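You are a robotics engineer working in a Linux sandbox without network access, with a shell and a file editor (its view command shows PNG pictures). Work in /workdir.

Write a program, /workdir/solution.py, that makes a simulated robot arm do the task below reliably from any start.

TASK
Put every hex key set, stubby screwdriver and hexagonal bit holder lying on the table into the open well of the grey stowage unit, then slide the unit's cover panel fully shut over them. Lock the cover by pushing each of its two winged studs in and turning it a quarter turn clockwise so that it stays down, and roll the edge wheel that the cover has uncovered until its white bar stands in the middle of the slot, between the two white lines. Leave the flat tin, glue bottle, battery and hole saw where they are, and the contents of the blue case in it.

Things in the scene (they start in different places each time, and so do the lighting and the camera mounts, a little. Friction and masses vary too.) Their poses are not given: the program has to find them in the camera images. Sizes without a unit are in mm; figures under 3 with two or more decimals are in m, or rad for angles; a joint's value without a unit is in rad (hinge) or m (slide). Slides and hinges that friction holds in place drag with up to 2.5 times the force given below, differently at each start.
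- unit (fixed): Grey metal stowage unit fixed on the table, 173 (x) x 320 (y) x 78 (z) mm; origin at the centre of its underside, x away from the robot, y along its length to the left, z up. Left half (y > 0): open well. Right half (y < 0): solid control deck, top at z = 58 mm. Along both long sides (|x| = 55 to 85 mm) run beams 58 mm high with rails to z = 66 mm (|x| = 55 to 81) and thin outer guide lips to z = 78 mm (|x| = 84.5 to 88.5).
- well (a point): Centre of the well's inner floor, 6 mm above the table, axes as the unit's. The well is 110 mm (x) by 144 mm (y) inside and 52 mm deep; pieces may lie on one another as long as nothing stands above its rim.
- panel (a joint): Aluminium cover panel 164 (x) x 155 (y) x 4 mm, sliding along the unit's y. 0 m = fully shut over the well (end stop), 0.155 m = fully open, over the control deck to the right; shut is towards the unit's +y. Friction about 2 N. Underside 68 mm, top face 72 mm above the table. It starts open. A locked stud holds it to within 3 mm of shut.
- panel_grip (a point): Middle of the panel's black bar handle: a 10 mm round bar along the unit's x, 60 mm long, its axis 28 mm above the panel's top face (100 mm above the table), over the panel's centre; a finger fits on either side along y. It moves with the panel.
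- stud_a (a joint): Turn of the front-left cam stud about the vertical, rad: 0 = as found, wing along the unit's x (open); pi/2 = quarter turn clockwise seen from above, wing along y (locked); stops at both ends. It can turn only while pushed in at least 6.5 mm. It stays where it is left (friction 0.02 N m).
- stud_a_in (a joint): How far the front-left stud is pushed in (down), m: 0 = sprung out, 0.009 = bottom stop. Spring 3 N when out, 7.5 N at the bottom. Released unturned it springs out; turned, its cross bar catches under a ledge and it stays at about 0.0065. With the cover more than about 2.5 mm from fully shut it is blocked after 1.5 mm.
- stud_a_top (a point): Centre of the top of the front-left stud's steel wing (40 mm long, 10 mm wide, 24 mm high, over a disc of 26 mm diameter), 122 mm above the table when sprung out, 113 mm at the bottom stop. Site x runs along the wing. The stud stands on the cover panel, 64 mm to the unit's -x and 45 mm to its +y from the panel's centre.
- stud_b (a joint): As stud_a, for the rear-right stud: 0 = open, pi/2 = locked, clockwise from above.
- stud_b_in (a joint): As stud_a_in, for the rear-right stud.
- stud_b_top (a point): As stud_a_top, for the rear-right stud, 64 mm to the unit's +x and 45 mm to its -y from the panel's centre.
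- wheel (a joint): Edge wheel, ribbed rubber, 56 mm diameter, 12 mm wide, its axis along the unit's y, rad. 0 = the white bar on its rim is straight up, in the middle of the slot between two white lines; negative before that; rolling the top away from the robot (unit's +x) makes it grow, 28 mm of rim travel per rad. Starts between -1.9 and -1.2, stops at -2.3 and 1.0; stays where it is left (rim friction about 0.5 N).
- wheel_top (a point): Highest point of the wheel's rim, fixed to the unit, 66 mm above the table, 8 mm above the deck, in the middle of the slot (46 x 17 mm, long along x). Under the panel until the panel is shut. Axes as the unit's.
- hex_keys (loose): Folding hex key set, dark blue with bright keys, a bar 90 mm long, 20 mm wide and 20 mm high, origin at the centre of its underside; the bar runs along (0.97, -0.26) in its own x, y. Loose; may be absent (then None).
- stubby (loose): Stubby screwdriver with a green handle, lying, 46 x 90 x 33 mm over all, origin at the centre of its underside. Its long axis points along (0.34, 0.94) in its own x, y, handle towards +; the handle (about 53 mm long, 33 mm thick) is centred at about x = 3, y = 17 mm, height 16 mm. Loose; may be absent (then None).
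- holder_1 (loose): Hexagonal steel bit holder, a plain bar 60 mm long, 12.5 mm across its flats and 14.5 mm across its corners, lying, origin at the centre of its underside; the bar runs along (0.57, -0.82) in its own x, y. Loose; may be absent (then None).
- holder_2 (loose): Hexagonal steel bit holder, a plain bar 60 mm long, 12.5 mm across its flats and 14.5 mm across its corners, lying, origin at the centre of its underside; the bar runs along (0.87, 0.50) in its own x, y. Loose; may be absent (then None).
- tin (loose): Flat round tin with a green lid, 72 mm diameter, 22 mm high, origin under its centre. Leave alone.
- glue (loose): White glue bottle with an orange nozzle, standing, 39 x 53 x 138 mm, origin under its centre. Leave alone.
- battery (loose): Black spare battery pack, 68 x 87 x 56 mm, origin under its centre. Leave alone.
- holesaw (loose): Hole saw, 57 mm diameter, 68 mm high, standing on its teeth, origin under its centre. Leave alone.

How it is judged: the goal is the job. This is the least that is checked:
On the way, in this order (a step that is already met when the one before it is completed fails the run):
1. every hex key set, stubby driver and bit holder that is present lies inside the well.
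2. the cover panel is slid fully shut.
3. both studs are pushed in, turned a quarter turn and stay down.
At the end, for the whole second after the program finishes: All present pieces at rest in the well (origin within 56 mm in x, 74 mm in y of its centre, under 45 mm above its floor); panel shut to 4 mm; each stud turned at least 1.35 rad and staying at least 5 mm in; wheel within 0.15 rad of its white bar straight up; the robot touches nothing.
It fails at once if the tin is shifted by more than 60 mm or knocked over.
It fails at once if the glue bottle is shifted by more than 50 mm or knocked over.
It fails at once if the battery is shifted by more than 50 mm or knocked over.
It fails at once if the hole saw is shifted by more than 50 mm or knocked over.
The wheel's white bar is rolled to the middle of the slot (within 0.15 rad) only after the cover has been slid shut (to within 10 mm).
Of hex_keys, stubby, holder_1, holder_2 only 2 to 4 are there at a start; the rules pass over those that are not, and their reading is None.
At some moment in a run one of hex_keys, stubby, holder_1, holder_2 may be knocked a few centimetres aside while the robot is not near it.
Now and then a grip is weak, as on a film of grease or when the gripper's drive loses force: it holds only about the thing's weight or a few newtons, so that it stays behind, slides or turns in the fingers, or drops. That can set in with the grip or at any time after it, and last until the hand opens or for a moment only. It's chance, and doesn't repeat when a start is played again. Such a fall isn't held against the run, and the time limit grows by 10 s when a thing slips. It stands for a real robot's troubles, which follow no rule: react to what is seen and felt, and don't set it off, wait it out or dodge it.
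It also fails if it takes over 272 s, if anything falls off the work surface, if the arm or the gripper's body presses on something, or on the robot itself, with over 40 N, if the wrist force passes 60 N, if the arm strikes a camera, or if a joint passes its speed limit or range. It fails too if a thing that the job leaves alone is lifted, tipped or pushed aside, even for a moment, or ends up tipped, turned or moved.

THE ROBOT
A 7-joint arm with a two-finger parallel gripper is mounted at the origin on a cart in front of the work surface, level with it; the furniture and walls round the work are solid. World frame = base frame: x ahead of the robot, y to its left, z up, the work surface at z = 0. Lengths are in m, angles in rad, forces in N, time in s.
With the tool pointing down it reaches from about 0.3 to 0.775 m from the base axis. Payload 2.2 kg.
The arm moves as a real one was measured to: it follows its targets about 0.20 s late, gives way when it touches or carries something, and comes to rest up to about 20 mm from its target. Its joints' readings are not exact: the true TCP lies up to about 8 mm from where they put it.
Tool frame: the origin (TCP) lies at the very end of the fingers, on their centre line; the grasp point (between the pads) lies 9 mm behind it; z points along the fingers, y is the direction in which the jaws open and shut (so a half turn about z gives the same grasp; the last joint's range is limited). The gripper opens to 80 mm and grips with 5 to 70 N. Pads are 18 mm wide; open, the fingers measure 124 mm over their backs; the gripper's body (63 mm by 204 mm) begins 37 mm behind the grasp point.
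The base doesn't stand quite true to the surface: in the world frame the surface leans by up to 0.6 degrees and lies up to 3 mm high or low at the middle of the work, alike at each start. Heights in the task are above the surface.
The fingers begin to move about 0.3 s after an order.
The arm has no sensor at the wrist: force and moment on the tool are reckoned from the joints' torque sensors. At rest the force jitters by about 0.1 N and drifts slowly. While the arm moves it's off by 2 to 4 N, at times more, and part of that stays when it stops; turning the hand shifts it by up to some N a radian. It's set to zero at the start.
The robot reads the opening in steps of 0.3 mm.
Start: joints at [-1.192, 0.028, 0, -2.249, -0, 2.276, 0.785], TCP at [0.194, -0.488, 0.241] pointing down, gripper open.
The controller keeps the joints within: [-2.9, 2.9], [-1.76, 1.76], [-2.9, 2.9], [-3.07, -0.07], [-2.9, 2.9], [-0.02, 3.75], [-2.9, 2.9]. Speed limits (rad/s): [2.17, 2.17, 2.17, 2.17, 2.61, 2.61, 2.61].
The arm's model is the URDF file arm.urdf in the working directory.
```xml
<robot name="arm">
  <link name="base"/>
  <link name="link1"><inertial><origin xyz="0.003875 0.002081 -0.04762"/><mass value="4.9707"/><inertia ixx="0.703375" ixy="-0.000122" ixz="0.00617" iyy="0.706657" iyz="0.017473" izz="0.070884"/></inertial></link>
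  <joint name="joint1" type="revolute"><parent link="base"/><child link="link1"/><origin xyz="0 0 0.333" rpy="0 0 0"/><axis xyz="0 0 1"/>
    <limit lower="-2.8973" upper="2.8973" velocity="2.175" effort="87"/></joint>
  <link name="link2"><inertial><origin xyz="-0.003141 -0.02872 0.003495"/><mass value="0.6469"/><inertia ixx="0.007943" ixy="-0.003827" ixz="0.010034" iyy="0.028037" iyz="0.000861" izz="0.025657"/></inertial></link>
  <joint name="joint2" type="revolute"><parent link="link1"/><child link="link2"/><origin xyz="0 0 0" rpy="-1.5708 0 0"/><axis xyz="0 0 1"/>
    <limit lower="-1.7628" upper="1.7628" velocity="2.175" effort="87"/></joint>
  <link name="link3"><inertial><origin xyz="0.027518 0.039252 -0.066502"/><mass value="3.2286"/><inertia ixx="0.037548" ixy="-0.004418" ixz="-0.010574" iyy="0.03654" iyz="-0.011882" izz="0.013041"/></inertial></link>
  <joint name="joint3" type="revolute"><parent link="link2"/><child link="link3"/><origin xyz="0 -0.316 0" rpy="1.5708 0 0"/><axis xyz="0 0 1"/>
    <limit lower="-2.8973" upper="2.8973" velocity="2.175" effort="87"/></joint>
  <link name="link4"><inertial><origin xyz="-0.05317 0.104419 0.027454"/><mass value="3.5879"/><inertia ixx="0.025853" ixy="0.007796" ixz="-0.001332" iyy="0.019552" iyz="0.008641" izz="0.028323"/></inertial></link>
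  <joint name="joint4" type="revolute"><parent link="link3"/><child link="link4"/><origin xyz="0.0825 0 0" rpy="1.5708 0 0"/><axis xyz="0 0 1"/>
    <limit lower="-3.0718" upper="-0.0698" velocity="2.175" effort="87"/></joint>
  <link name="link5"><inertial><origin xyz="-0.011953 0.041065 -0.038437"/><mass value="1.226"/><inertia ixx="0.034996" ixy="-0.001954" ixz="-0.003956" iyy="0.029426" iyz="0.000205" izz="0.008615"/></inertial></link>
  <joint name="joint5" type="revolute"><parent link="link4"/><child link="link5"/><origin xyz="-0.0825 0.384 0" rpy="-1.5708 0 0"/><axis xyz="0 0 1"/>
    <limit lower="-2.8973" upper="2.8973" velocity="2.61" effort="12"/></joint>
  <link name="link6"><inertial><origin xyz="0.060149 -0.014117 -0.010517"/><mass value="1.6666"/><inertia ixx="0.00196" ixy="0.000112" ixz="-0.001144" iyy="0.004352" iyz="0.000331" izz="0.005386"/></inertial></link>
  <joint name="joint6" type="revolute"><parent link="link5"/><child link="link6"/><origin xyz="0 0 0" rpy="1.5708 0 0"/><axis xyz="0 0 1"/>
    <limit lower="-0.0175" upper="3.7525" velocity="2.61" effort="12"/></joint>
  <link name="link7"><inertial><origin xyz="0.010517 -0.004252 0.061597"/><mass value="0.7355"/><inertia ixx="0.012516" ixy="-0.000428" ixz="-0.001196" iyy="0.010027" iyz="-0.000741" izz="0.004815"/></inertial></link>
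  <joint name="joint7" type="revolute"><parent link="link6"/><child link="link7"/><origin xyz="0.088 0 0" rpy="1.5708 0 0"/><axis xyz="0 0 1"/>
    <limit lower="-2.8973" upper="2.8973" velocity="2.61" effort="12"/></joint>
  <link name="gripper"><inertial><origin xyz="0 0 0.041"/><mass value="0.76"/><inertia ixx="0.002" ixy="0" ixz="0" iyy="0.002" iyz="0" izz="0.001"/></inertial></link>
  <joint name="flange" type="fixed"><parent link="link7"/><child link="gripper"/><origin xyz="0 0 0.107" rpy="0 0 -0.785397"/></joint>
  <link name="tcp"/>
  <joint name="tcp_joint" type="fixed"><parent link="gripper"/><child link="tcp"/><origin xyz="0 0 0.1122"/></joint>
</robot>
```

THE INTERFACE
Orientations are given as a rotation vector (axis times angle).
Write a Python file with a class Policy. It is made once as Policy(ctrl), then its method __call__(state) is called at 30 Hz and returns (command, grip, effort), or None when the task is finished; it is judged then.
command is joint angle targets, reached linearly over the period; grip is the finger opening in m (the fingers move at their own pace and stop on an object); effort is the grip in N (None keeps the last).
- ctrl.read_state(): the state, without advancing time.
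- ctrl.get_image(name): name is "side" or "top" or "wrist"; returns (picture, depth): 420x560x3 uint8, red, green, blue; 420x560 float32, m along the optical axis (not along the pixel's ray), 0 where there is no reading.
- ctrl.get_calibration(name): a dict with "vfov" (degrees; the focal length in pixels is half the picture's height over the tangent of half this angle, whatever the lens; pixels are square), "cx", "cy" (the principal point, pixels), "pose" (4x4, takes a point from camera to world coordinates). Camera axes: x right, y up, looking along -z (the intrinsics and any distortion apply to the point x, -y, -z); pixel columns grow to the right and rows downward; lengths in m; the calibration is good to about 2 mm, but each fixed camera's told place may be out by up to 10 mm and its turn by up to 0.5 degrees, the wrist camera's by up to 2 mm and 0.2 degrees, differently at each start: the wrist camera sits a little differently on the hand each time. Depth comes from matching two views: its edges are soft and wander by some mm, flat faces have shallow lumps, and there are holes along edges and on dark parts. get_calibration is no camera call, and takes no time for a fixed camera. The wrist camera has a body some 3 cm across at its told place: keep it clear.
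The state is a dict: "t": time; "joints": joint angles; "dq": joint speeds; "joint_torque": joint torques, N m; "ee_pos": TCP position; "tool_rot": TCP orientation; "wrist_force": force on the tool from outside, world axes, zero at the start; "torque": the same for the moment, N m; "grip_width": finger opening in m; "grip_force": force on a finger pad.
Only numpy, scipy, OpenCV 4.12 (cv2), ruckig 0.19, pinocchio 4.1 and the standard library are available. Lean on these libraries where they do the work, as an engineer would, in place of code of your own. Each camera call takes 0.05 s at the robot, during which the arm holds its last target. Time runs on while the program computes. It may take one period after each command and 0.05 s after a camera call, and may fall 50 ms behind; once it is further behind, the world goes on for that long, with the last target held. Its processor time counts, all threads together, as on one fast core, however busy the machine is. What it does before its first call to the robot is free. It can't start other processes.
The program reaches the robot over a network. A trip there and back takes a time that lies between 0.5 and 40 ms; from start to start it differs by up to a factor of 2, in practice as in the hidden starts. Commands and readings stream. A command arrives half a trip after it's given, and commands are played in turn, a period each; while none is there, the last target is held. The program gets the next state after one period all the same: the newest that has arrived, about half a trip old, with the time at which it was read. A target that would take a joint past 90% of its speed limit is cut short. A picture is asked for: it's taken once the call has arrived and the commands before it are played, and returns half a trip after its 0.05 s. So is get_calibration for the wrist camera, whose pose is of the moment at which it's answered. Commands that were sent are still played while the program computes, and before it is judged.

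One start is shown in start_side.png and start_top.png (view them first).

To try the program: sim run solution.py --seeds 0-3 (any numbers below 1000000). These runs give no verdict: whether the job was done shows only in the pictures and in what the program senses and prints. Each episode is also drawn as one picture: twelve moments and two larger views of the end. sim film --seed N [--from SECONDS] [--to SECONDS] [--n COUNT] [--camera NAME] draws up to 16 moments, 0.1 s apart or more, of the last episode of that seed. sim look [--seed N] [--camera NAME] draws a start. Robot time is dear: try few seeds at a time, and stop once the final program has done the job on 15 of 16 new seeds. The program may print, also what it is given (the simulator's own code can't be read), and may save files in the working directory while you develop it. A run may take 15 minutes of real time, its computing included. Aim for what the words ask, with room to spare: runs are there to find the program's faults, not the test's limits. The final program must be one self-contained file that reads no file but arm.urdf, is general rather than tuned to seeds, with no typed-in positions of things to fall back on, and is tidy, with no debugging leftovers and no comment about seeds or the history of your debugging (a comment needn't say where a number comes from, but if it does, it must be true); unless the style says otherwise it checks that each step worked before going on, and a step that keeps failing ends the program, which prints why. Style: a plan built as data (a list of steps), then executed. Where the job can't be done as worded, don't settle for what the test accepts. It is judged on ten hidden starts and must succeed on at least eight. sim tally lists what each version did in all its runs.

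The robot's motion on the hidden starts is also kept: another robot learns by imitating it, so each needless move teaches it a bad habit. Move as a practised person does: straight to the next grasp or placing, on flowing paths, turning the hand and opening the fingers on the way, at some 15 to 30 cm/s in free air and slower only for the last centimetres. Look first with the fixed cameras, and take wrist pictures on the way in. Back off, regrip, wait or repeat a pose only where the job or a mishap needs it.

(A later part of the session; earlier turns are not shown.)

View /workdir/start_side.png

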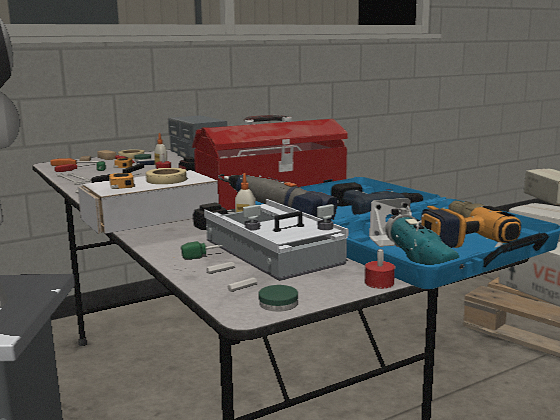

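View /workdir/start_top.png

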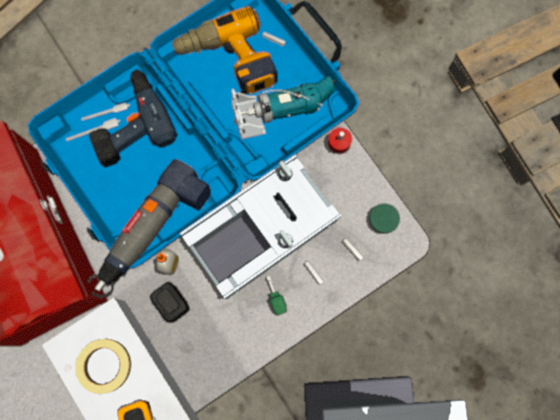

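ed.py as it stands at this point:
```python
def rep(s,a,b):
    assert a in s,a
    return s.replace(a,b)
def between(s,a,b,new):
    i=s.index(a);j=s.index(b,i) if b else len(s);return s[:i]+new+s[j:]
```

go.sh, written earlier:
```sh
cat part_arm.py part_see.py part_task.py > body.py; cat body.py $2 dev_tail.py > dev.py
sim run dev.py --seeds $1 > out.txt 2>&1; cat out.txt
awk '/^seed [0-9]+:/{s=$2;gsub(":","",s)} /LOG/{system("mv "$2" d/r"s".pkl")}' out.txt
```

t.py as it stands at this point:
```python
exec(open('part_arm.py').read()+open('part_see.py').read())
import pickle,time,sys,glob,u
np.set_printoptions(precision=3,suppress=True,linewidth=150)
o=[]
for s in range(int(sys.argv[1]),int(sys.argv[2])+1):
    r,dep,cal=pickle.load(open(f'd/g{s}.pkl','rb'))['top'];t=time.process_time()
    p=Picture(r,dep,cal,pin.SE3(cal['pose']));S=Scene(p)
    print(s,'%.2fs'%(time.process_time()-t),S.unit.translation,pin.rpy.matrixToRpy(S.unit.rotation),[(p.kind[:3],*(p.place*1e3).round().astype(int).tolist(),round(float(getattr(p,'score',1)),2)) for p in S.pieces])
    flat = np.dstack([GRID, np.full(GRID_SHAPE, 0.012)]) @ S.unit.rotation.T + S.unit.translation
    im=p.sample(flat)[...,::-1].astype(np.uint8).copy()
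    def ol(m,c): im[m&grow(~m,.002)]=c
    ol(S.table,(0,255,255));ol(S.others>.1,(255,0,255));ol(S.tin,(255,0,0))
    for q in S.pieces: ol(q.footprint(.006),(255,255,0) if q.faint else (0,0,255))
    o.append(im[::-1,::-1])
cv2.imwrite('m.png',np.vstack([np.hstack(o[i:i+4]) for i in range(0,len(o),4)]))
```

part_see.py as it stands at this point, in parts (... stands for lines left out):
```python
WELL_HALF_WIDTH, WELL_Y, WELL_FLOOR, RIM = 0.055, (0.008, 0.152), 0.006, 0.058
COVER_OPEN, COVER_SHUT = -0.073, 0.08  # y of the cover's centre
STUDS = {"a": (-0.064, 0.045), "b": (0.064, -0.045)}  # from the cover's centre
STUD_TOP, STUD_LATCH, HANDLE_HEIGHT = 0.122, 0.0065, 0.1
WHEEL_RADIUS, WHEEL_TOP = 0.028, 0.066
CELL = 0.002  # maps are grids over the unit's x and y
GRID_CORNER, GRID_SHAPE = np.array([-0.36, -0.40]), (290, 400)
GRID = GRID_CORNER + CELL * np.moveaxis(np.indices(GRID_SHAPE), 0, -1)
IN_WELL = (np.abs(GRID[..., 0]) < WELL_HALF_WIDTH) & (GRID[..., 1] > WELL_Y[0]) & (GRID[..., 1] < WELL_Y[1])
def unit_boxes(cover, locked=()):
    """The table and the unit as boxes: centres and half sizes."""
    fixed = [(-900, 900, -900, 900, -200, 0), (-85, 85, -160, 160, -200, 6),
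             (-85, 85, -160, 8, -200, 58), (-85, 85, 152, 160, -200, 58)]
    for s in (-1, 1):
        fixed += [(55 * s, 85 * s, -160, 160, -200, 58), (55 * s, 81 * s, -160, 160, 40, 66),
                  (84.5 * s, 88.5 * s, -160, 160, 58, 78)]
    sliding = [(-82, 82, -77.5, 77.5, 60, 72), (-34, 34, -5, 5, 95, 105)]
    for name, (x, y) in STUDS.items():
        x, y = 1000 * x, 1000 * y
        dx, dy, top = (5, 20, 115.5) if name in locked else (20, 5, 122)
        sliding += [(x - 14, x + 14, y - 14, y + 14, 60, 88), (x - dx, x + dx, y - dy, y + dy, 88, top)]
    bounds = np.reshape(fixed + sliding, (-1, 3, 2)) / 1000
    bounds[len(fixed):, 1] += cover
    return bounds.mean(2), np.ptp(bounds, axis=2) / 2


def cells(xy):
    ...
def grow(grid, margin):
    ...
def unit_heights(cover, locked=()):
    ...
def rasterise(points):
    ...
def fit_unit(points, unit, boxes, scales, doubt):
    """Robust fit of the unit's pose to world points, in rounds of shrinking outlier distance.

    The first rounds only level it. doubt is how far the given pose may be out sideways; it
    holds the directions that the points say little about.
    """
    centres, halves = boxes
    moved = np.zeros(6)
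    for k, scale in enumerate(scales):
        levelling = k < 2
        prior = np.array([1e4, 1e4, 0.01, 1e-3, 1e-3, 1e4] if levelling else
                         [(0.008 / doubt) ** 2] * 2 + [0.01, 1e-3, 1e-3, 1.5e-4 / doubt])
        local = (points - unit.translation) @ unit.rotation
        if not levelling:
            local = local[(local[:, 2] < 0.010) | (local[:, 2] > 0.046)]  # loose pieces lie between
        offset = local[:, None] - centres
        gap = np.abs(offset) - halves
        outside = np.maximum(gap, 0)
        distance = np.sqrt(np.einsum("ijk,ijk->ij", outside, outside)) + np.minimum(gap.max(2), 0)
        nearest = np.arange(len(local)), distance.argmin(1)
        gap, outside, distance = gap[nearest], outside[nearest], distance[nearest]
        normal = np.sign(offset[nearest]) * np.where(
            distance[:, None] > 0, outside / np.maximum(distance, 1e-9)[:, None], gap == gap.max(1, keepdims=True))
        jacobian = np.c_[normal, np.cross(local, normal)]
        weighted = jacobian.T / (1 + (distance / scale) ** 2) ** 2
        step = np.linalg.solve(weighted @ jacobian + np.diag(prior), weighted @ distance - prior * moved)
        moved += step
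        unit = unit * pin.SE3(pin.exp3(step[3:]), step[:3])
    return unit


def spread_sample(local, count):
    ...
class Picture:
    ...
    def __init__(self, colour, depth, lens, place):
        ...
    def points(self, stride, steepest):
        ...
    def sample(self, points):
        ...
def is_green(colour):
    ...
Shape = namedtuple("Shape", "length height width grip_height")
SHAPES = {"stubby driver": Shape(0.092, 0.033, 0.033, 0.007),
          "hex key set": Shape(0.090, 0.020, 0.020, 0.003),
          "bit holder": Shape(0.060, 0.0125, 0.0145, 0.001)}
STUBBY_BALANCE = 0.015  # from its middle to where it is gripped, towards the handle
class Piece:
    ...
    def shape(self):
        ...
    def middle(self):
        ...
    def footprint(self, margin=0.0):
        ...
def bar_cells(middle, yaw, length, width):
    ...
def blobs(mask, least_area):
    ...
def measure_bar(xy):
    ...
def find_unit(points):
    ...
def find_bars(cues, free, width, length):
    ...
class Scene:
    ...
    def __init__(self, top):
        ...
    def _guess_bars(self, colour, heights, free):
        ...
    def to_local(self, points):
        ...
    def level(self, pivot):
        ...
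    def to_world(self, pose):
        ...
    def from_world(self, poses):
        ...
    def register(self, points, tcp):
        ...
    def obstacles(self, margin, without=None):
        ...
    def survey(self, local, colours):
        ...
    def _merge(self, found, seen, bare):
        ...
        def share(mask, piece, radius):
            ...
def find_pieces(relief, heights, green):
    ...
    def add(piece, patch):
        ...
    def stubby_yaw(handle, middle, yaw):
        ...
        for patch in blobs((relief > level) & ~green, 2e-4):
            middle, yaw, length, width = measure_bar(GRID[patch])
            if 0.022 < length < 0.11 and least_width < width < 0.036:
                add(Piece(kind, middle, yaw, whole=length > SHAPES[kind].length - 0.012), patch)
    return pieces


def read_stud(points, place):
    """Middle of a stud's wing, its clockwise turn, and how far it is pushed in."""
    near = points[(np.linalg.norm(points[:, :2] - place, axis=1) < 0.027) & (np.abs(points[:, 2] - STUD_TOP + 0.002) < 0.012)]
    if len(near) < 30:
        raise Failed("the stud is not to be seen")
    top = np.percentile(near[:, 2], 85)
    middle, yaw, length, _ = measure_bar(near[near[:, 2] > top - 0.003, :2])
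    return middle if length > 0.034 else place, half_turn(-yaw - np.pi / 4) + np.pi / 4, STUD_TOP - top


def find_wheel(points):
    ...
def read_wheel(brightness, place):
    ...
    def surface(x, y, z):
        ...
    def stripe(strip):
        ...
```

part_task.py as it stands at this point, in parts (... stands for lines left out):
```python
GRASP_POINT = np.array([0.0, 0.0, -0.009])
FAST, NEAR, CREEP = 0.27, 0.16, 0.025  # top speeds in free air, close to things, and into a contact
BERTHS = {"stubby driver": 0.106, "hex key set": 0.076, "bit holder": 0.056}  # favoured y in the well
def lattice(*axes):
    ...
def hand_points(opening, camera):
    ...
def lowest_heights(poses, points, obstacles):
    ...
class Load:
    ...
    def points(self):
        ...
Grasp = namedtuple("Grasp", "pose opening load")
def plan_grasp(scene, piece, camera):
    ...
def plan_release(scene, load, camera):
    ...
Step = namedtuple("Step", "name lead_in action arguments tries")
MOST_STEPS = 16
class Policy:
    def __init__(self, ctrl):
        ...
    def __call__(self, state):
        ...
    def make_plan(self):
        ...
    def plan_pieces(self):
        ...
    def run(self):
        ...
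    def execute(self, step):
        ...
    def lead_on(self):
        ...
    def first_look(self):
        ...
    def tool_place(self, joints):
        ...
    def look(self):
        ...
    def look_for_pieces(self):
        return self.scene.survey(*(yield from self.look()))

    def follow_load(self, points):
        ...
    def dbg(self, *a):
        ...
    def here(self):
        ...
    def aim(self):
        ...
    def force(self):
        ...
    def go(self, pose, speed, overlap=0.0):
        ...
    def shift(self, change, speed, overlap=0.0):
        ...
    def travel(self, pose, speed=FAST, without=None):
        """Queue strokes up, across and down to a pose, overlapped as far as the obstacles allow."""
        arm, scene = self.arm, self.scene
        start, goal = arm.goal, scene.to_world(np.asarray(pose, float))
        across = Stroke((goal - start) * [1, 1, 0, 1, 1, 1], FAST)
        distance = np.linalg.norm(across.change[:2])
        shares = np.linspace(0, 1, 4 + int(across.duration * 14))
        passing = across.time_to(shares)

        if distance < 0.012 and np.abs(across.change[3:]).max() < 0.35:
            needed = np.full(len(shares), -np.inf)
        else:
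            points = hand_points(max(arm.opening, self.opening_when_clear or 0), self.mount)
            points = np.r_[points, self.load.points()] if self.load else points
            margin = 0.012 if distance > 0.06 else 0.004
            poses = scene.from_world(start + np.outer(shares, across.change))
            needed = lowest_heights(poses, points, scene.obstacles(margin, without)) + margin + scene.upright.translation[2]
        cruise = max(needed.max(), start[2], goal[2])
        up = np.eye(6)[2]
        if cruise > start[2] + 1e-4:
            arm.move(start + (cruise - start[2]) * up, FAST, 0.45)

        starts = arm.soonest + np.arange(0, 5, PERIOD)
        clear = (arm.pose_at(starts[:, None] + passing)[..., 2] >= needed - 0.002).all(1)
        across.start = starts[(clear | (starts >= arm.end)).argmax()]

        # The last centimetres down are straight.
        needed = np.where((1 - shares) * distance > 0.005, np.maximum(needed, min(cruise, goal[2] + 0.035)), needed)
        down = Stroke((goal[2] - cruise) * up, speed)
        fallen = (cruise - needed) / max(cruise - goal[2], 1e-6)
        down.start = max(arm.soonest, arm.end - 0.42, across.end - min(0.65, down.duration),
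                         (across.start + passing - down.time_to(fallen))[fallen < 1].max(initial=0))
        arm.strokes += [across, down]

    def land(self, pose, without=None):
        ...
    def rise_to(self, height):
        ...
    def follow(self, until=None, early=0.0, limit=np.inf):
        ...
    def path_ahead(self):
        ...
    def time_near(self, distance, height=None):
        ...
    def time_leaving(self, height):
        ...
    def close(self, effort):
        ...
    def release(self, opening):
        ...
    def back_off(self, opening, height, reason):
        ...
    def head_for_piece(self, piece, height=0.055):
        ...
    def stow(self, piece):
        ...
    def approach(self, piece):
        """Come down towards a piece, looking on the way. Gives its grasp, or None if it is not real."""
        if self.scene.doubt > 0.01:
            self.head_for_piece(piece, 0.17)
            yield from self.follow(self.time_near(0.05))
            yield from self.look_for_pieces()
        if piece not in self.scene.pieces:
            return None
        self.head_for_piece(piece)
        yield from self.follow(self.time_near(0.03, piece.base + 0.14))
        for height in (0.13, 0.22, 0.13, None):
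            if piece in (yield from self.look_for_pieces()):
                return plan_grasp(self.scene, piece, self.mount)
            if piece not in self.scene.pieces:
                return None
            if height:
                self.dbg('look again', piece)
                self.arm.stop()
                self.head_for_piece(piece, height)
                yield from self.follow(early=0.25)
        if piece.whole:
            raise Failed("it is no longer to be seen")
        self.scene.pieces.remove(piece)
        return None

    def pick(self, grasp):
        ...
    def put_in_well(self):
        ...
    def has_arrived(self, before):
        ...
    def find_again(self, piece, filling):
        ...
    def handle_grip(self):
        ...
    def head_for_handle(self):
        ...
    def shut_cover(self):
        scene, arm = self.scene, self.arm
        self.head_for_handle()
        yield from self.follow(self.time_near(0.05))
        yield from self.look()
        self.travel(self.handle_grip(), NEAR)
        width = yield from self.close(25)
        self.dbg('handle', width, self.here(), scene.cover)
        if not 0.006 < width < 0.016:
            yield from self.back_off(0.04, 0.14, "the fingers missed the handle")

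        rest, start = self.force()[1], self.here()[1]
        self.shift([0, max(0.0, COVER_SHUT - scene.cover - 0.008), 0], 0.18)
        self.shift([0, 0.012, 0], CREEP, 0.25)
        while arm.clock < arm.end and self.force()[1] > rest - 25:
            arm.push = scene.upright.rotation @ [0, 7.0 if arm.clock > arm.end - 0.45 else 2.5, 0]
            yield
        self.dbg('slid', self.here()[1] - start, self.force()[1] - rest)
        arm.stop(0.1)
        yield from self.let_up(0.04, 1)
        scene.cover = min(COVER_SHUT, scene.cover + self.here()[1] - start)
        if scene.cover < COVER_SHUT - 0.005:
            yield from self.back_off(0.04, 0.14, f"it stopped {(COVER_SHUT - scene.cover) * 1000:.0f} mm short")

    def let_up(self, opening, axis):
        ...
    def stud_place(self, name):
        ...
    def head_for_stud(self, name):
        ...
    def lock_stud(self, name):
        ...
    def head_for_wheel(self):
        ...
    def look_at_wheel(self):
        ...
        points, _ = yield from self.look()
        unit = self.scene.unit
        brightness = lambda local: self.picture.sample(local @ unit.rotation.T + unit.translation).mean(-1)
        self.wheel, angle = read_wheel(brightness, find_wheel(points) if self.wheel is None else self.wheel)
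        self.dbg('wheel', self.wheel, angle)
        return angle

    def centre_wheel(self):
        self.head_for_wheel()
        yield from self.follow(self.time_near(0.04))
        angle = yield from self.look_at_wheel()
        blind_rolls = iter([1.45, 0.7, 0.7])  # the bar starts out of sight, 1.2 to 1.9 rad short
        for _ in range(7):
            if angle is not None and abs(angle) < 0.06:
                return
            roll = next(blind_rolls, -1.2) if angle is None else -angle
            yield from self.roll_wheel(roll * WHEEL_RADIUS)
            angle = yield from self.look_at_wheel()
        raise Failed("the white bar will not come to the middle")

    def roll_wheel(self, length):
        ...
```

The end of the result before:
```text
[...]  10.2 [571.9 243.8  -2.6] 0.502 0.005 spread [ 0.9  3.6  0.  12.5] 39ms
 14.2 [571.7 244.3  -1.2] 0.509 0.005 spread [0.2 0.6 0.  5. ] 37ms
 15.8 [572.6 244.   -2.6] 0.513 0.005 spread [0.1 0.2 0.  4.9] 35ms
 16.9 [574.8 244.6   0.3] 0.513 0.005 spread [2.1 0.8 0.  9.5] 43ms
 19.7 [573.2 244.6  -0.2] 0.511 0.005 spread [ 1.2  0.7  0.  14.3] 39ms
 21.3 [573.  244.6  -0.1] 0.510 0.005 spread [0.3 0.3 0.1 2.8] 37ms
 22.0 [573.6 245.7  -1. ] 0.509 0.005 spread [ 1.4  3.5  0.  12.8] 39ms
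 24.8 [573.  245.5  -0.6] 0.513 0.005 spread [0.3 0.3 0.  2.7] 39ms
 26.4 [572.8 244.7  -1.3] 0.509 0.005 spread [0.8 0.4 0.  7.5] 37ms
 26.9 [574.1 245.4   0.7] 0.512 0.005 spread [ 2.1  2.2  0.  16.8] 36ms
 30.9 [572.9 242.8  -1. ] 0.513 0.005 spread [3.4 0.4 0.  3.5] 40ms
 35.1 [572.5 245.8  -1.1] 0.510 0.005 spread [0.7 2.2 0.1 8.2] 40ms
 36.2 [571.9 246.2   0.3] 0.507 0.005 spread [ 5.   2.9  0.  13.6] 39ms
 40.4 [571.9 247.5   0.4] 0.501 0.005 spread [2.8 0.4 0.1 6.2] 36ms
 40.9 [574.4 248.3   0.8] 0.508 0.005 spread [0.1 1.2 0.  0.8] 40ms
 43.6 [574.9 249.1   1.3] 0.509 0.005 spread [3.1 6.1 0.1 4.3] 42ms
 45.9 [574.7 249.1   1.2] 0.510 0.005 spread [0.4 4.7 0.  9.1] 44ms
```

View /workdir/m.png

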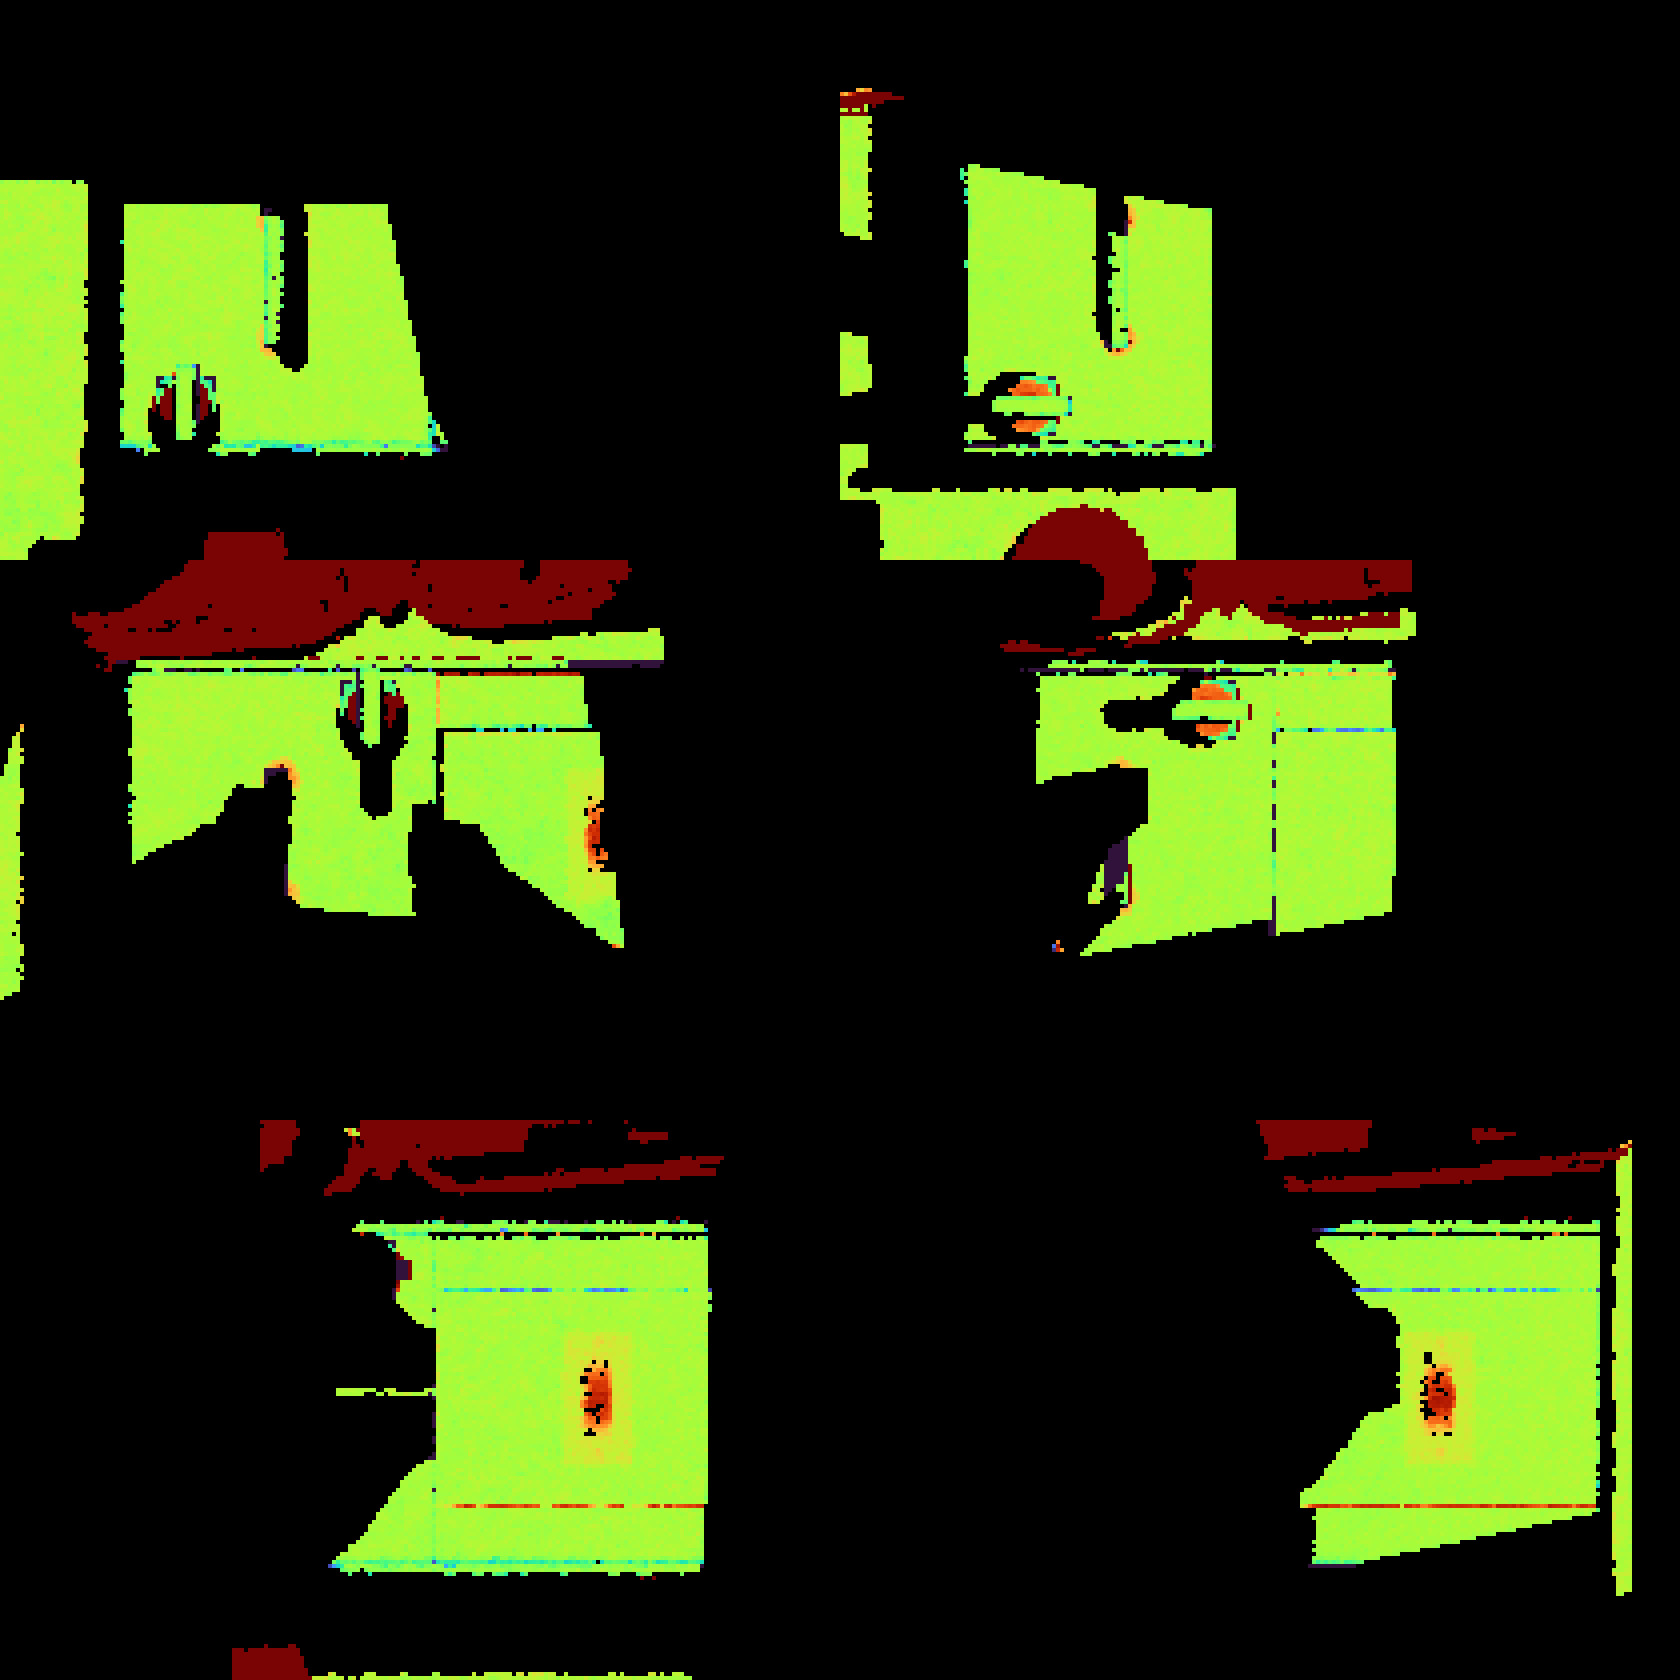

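```bash
cd /workdir; python3 - <<'E'
from ed import *
s=open('part_see.py').read()
s=rep(s,"1.5e-4 / doubt]","3e-6 / doubt ** 2]")
s=rep(s,"sliding += [(x - 14, x + 14, y - 14, y + 14, 60, 88), (x - dx, x + dx, y - dy, y + dy, 88, top)]","""sliding += [(x - 15, x + 15, y - 15, y + 15, 60, 86), (x - 12, x + 12, y - 12, y + 12, 80, top - 24),
                    (x - dx, x + dx, y - dy, y + dy, top - 24, top)]""")
s=rep(s,"def read_stud(",'''def find_handle(points):
    """The cover's y, by the top of its handle."""
    x, y, z = points.T
    top = (np.abs(x) < 0.03) & (np.abs(y) < 0.1) & (np.abs(z - HANDLE_HEIGHT - 0.005) < 0.004)
    if top.sum() < 20:
        raise Failed("the handle is not to be seen")
    return np.median(y[top])


def read_stud(''')
open('part_see.py','w').write(s)
s=open('part_task.py').read()
s=rep(s,"""        yield from self.look()
        self.travel(self.handle_grip(), NEAR)""","""        scene.cover = find_handle((yield from self.look())[0])
        self.travel(self.handle_grip(), NEAR)""")
s=rep(s,"""        scene.cover = min(COVER_SHUT, scene.cover + self.here()[1] - start)
        if scene.cover < COVER_SHUT - 0.005:
            yield from self.back_off(0.04, 0.14, f"it stopped {(COVER_SHUT - scene.cover) * 1000:.0f} mm short")
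""","""        scene.cover += self.here()[1] - start
        if scene.cover < COVER_SHUT - 0.006:
            yield from self.back_off(0.04, 0.14, f"it stopped {(COVER_SHUT - scene.cover) * 1000:.0f} mm short")
        scene.cover = COVER_SHUT
""")
s=rep(s,"if self.scene.doubt > 0.01:","if np.linalg.norm(self.here()[:2] - piece.place) > 0.42:")
s=rep(s,"margin = 0.012 if distance > 0.06 else 0.004\n","margin = 0.012 if distance > 0.06 else 0.004\n")
s=rep(s,"scene.obstacles(margin, without)) + margin + scene.upright.translation[2]","scene.obstacles(margin + scene.doubt - 0.005, without))\n            needed += margin + scene.upright.translation[2]")
s=rep(s,"for height in (0.13, 0.22, 0.13, None):","for height in (0.14, 0.23, 0.14, None):")
s=rep(s,"""                self.head_for_piece(piece, height)
""","""                self.travel(np.r_[piece.place, piece.base + height, 0, 0])
""")
s=rep(s,"""    def centre_wheel(self):
""","""    def centre_wheel(self):
        self.wheel = None
""")
open('part_task.py','w').write(s)
E
python3 t.py 1 20 | cut -d']' -f3- | sed 's/, 1.0//g'; sh go.sh 22,24-26 | grep -vE "load tip|released|turned|on wheel|rolled|LOG|printed|drawn" | cut -c1-170
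```

```text
 [('stu', -165, -152), ('hex', -142, -42), ('bit', -142, 164)]
 [('bit', -136, 156), ('bit', -166, -266)]
 []
 [('stu', -181), ('bit', -142, -100), ('hex', -156, 10), ('bit', -144, -206)]
 [('stu', -148, -233), ('bit', -136, 92), ('bit', -140, -12)]
 [('stu', -183, -36), ('bit', -162, -124), ('bit', -150, 76), ('hex', -140, -234)]
 [('stu', -165, 185), ('hex', -166, -120)]
 []
 [('stu', -189, 111), ('bit', -140, -98), ('bit', -146, -2), ('hex', -158, -204)]
 [('stu', -170, -260), ('bit', -170, -146), ('hex', -142, -42)]
 [('stu', -160, 177), ('hex', -142, -236), ('bit', -142, -128), ('bit', -134, -30)]
 [('stu', -165, -5), ('hex', -130, 218), ('bit', -164, -100), ('bit', -172, 104)]
 [('stu', -172, -70), ('hex', -114, 252), ('bit', -134, 42)]
 [('stu', -152, -249), ('bit', -156, 178)]
 [('stu', -171, 221), ('bit', -144, -82), ('hex', -140, -182), ('bit', -154, 12)]
 [('stu', -169, -224), ('bit', -138, 102), ('bit', -142, -2)]
 [('stu', -176, 174), ('bit', -162, 72), ('hex', -144, -30), ('bit', -130, -248)]
 [('stu', -159, 7), ('bit', -148, 222), ('bit', -140, 116), ('hex', -144, -96)]
 [('hex', -132, 176), ('bit', -164, 64), ('bit', -156, -240)]
 [('stu', -174, 218), ('hex', -136, -84), ('bit', -148, 4)]
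seed 22: ran (43.93 s, 1.12 s of it while the program computed)
  peaks (forces smoothed over 0.04 s; joint_speed as a share of its limit): {'wrist_N': 19.4, 'joint_speed': 0.61}
    4.2 grasp ('stubby driver', array([-0.184 , -0.2722]), 0.1, 0.0) [-0.184  -0.2722  0.007   0.0963  0.    ] 0.065
    5.4 closed 0.032 [ 0.      0.0001 -0.0003] [ 3.3551 -1.3629  2.2303]
    7.5 release [-0.015  0.107  0.031  0.     0.   ]
    9.1 new area 1532
    10.3 grasp ('bit holder', array([-0.156 , -0.1581]), -0.02, 0.0) [-0.1542 -0.1582  0.0033 -0.0223  0.2   ] 0.0465
    11.5 closed 0.0128 [0.0006 0.0009 0.0001] [ 3.2151 -1.3442  2.3205]
    13.1 release [0.0012 0.053  0.031  0.     0.    ]
    14.7 new area 892
    15.5 grasp ('bit holder', array([-0.1525, -0.0561]), 0.22, 0.0) [-0.1508 -0.0558  0.0033  0.2173  0.2   ] 0.0465
    16.7 closed 0.0128 [ 0.0004 -0.      0.0002] [ 3.4916 -1.7199  1.0096]
    18.2 release [0.0012 0.05   0.031  0.     0.    ]
    20.0 new area 828
    20.6 grasp ('hex key set', array([-0.1498,  0.0534]), -0.31, 0.0) [-0.1481  0.0529  0.0033 -0.3084  0.2   ] 0.052
    21.9 closed 0.0196 [0.0002 0.0002 0.0001] [ 2.1819 -1.3939  0.8426]
    23.2 release [0.0004 0.071  0.0392 0.     0.    ]
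    24.9 new area 1728
    26.4 handle 0.0095 [-0.0003 -0.0711  0.0915] -0.0708
    28.1 slid 0.1553 -7.1842
    29.6 stud a [0.0019 0.0012] -0.0049 -0.0002 cover 0.08
    31.2 pushed 0.0098 0.0086 [ 3.737  -1.3921  7.6664]
    33.9 stud a 1.5684 0.0061
    35.1 stud b [ 0.0016 -0.0013] -0.0025 -0.0003 cover 0.08
    36.6 pushed 0.0098 0.0083 [ 3.2765 -1.7165  7.6965]
    39.3 stud b 1.5617 0.0062
    39.9 wheel [ 0.0002 -0.079 ] None
    42.6 wheel [ 0.     -0.0808] 0.0151
    Done.
seed 24: ran (39.35 s, 1.48 s of it while the program computed)
  peaks (forces smoothed over 0.04 s; joint_speed as a share of its limit): {'wrist_N': 22.78, 'joint_speed': 0.6}
    4.8 grasp ('bit holder', array([-0.1549, -0.1419]), -0.03, 0.0) [-0.1531 -0.142   0.0033 -0.0347  0.2   ] 0.0465
    6.1 closed 0.0128 [ 0.0003  0.0002 -0.0003] [-1.2004 -3.5883 -0.8096]
    7.7 release [0.0012 0.056  0.031  0.     0.    ]
    9.5 new area 852
    10.3 grasp ('stubby driver', array([-0.1652,  0.1771]), 0.11, 0.0) [-0.1652  0.1771  0.007   0.1081  0.    ] 0.065
    11.6 closed 0.032 [ 0.0002 -0.0002  0.0001] [-0.0025 -3.4327  2.2511]
    The stubby driver: it slipped out of the fingers
    Try 1 to stow the stubby driver: it does not lie in the well
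    13.5 grasp ('stubby driver', array([-0.1658,  0.1777]), -0.04, 0.0) [-0.1649  0.1777  0.007  -0.0368  0.1   ] 0.065
    14.7 closed 0.032 [ 0.     -0.0005 -0.0004] [ 0.7743 -2.1529  0.1509]
    16.2 release [-0.015  0.107  0.031  0.     0.   ]
    17.9 new area 1548
    19.4 handle 0.0095 [-0.0004 -0.0736  0.0912] -0.0711
    21.1 slid 0.1548 -8.4809
    22.5 stud a [0.0021 0.0008] 0.0106 0.0002 cover 0.08
    24.0 pushed 0.0098 0.0087 [ 2.2406 -2.1897  6.4792]
    26.7 stud a 1.5785 0.0066
    28.0 stud b [ 0.0015 -0.0012] -0.003 0.0002 cover 0.08
    29.5 pushed 0.0098 0.0082 [ 1.8002 -3.4219  6.2391]
    32.2 stud b 1.5609 0.0066
    32.8 wheel [ 0.0001 -0.0803] None
    35.6 wheel [ 0.0002 -0.0813] -0.2207
    38.0 wheel [ 0.0004 -0.0813] 0.0193
    Done.
seed 25: ran (47.19 s, 1.14 s of it while the program computed)
  peaks (forces smoothed over 0.04 s; joint_speed as a share of its limit): {'wrist_N': 19.24, 'joint_speed': 0.61}
    4.1 grasp ('stubby driver', array([-0.1716, -0.2738]), 0.08, 0.0) [-0.1716 -0.2738  0.007   0.0831  0.    ] 0.065
    5.4 closed 0.0324 [-0.     -0.0001 -0.0002] [0.0554 1.1836 1.9662]
    7.4 release [-0.015  0.107  0.031  0.     0.   ]
    9.3 new area 1588
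    9.9 grasp ('hex key set', array([-0.1474,  0.1608]), -0.12, 0.0) [-0.1465  0.1606  0.0032 -0.1229  0.1   ] 0.052
    11.2 closed 0.0196 [ 0.0003 -0.0001  0.0003] [-0.049   1.2171  1.7055]
    The hex key set: it slipped out of the fingers
    Try 1 to stow the hex key set: it does not lie in the well
    13.1 grasp ('hex key set', array([-0.1458,  0.1603]), -0.13, 0.0) [-0.1449  0.1602  0.0032 -0.1316  0.1   ] 0.052
    14.4 closed 0.0196 [-0.     -0.0001 -0.0004] [-0.5611  2.1029  1.106 ]
    16.0 release [0.0002 0.077  0.0394 0.     0.    ]
    17.7 new area 1676
    18.9 grasp ('bit holder', array([-0.162, -0.157]), 0.01, 0.0) [-0.1602 -0.1569  0.0033  0.0118  0.2   ] 0.0465
    20.1 closed 0.0128 [ 0.0003 -0.0001 -0.    ] [0.4604 1.323  1.8323]
    21.7 release [0.0012 0.047  0.034  0.     0.    ]
    23.5 new area 896
    24.1 grasp ('bit holder', array([-0.1561,  0.0464]), 0.27, 0.0) [-0.1544  0.0469  0.0033  0.275   0.2   ] 0.0465
    25.4 closed 0.0128 [0.0003 0.0002 0.0001] [0.2747 0.6894 2.0415]
    26.6 release [0.0012 0.05   0.031  0.     0.    ]
    28.3 new area 576
    29.7 handle 0.0095 [-0.0005 -0.0703  0.0912] -0.0693
    31.4 slid 0.1469 -7.2988
    33.0 stud a [ 0.002  -0.0017] -0.0062 -0.0001 cover 0.08
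    34.5 pushed 0.0098 0.0086 [1.0344 1.0752 9.2294]
    37.2 stud a 1.5731 0.0064
    38.5 stud b [ 0.0003 -0.0011] -0.0072 -0.0002 cover 0.08
    40.0 pushed 0.0098 0.0083 [ 0.6405 -0.4179  8.8446]
    42.7 stud b 1.5523 0.0064
    43.1 wheel [ 0.0003 -0.0805] None
    45.8 wheel [ 0.0001 -0.081 ] -0.0245
    Done.
seed 26: ran (34.59 s, 1.2 s of it while the program computed)
  peaks (forces smoothed over 0.04 s; joint_speed as a share of its limit): {'wrist_N': 15.01, 'joint_speed': 0.59}
    4.5 grasp ('stubby driver', array([-0.1554, -0.1298]), -0.09, 0.0) [-0.1545 -0.1299  0.007  -0.088   0.1   ] 0.065
    5.7 closed 0.032 [ 0.0002  0.0002 -0.0003] [ 0.473   1.3716 -0.1027]
    7.7 release [-0.015  0.107  0.031  0.     0.   ]
    9.3 new area 1552
    10.7 grasp ('bit holder', array([-0.1454, -0.2352]), 0.27, 0.0) [-0.1454 -0.2352  0.0015  0.2746  0.    ] 0.0465
    12.0 closed 0.0128 [-0.0003 -0.0002 -0.    ] [-0.3817  0.2687 -0.4147]
    13.7 release [0.    0.056 0.031 0.    0.   ]
    15.4 new area 924
    16.9 handle 0.0095 [-0.0002 -0.0705  0.0912] -0.0696
    18.6 slid 0.1481 -8.7474
    20.2 stud a [ 0.0021 -0.0021] -0.0146 -0.0001 cover 0.08
    21.8 pushed 0.0098 0.0086 [0.7761 2.0536 4.9432]
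    24.5 stud a 1.5694 0.0064
    25.8 stud b [ 0.0008 -0.0012] -0.0068 -0.0002 cover 0.08
    27.3 pushed 0.0098 0.0083 [1.8923 1.0656 6.1588]
    30.0 stud b 1.5735 0.0063
    30.5 wheel [-0.0015 -0.0818] None
    33.2 wheel [-0.0001 -0.0803] 0.0218
    Done.
4 run
```

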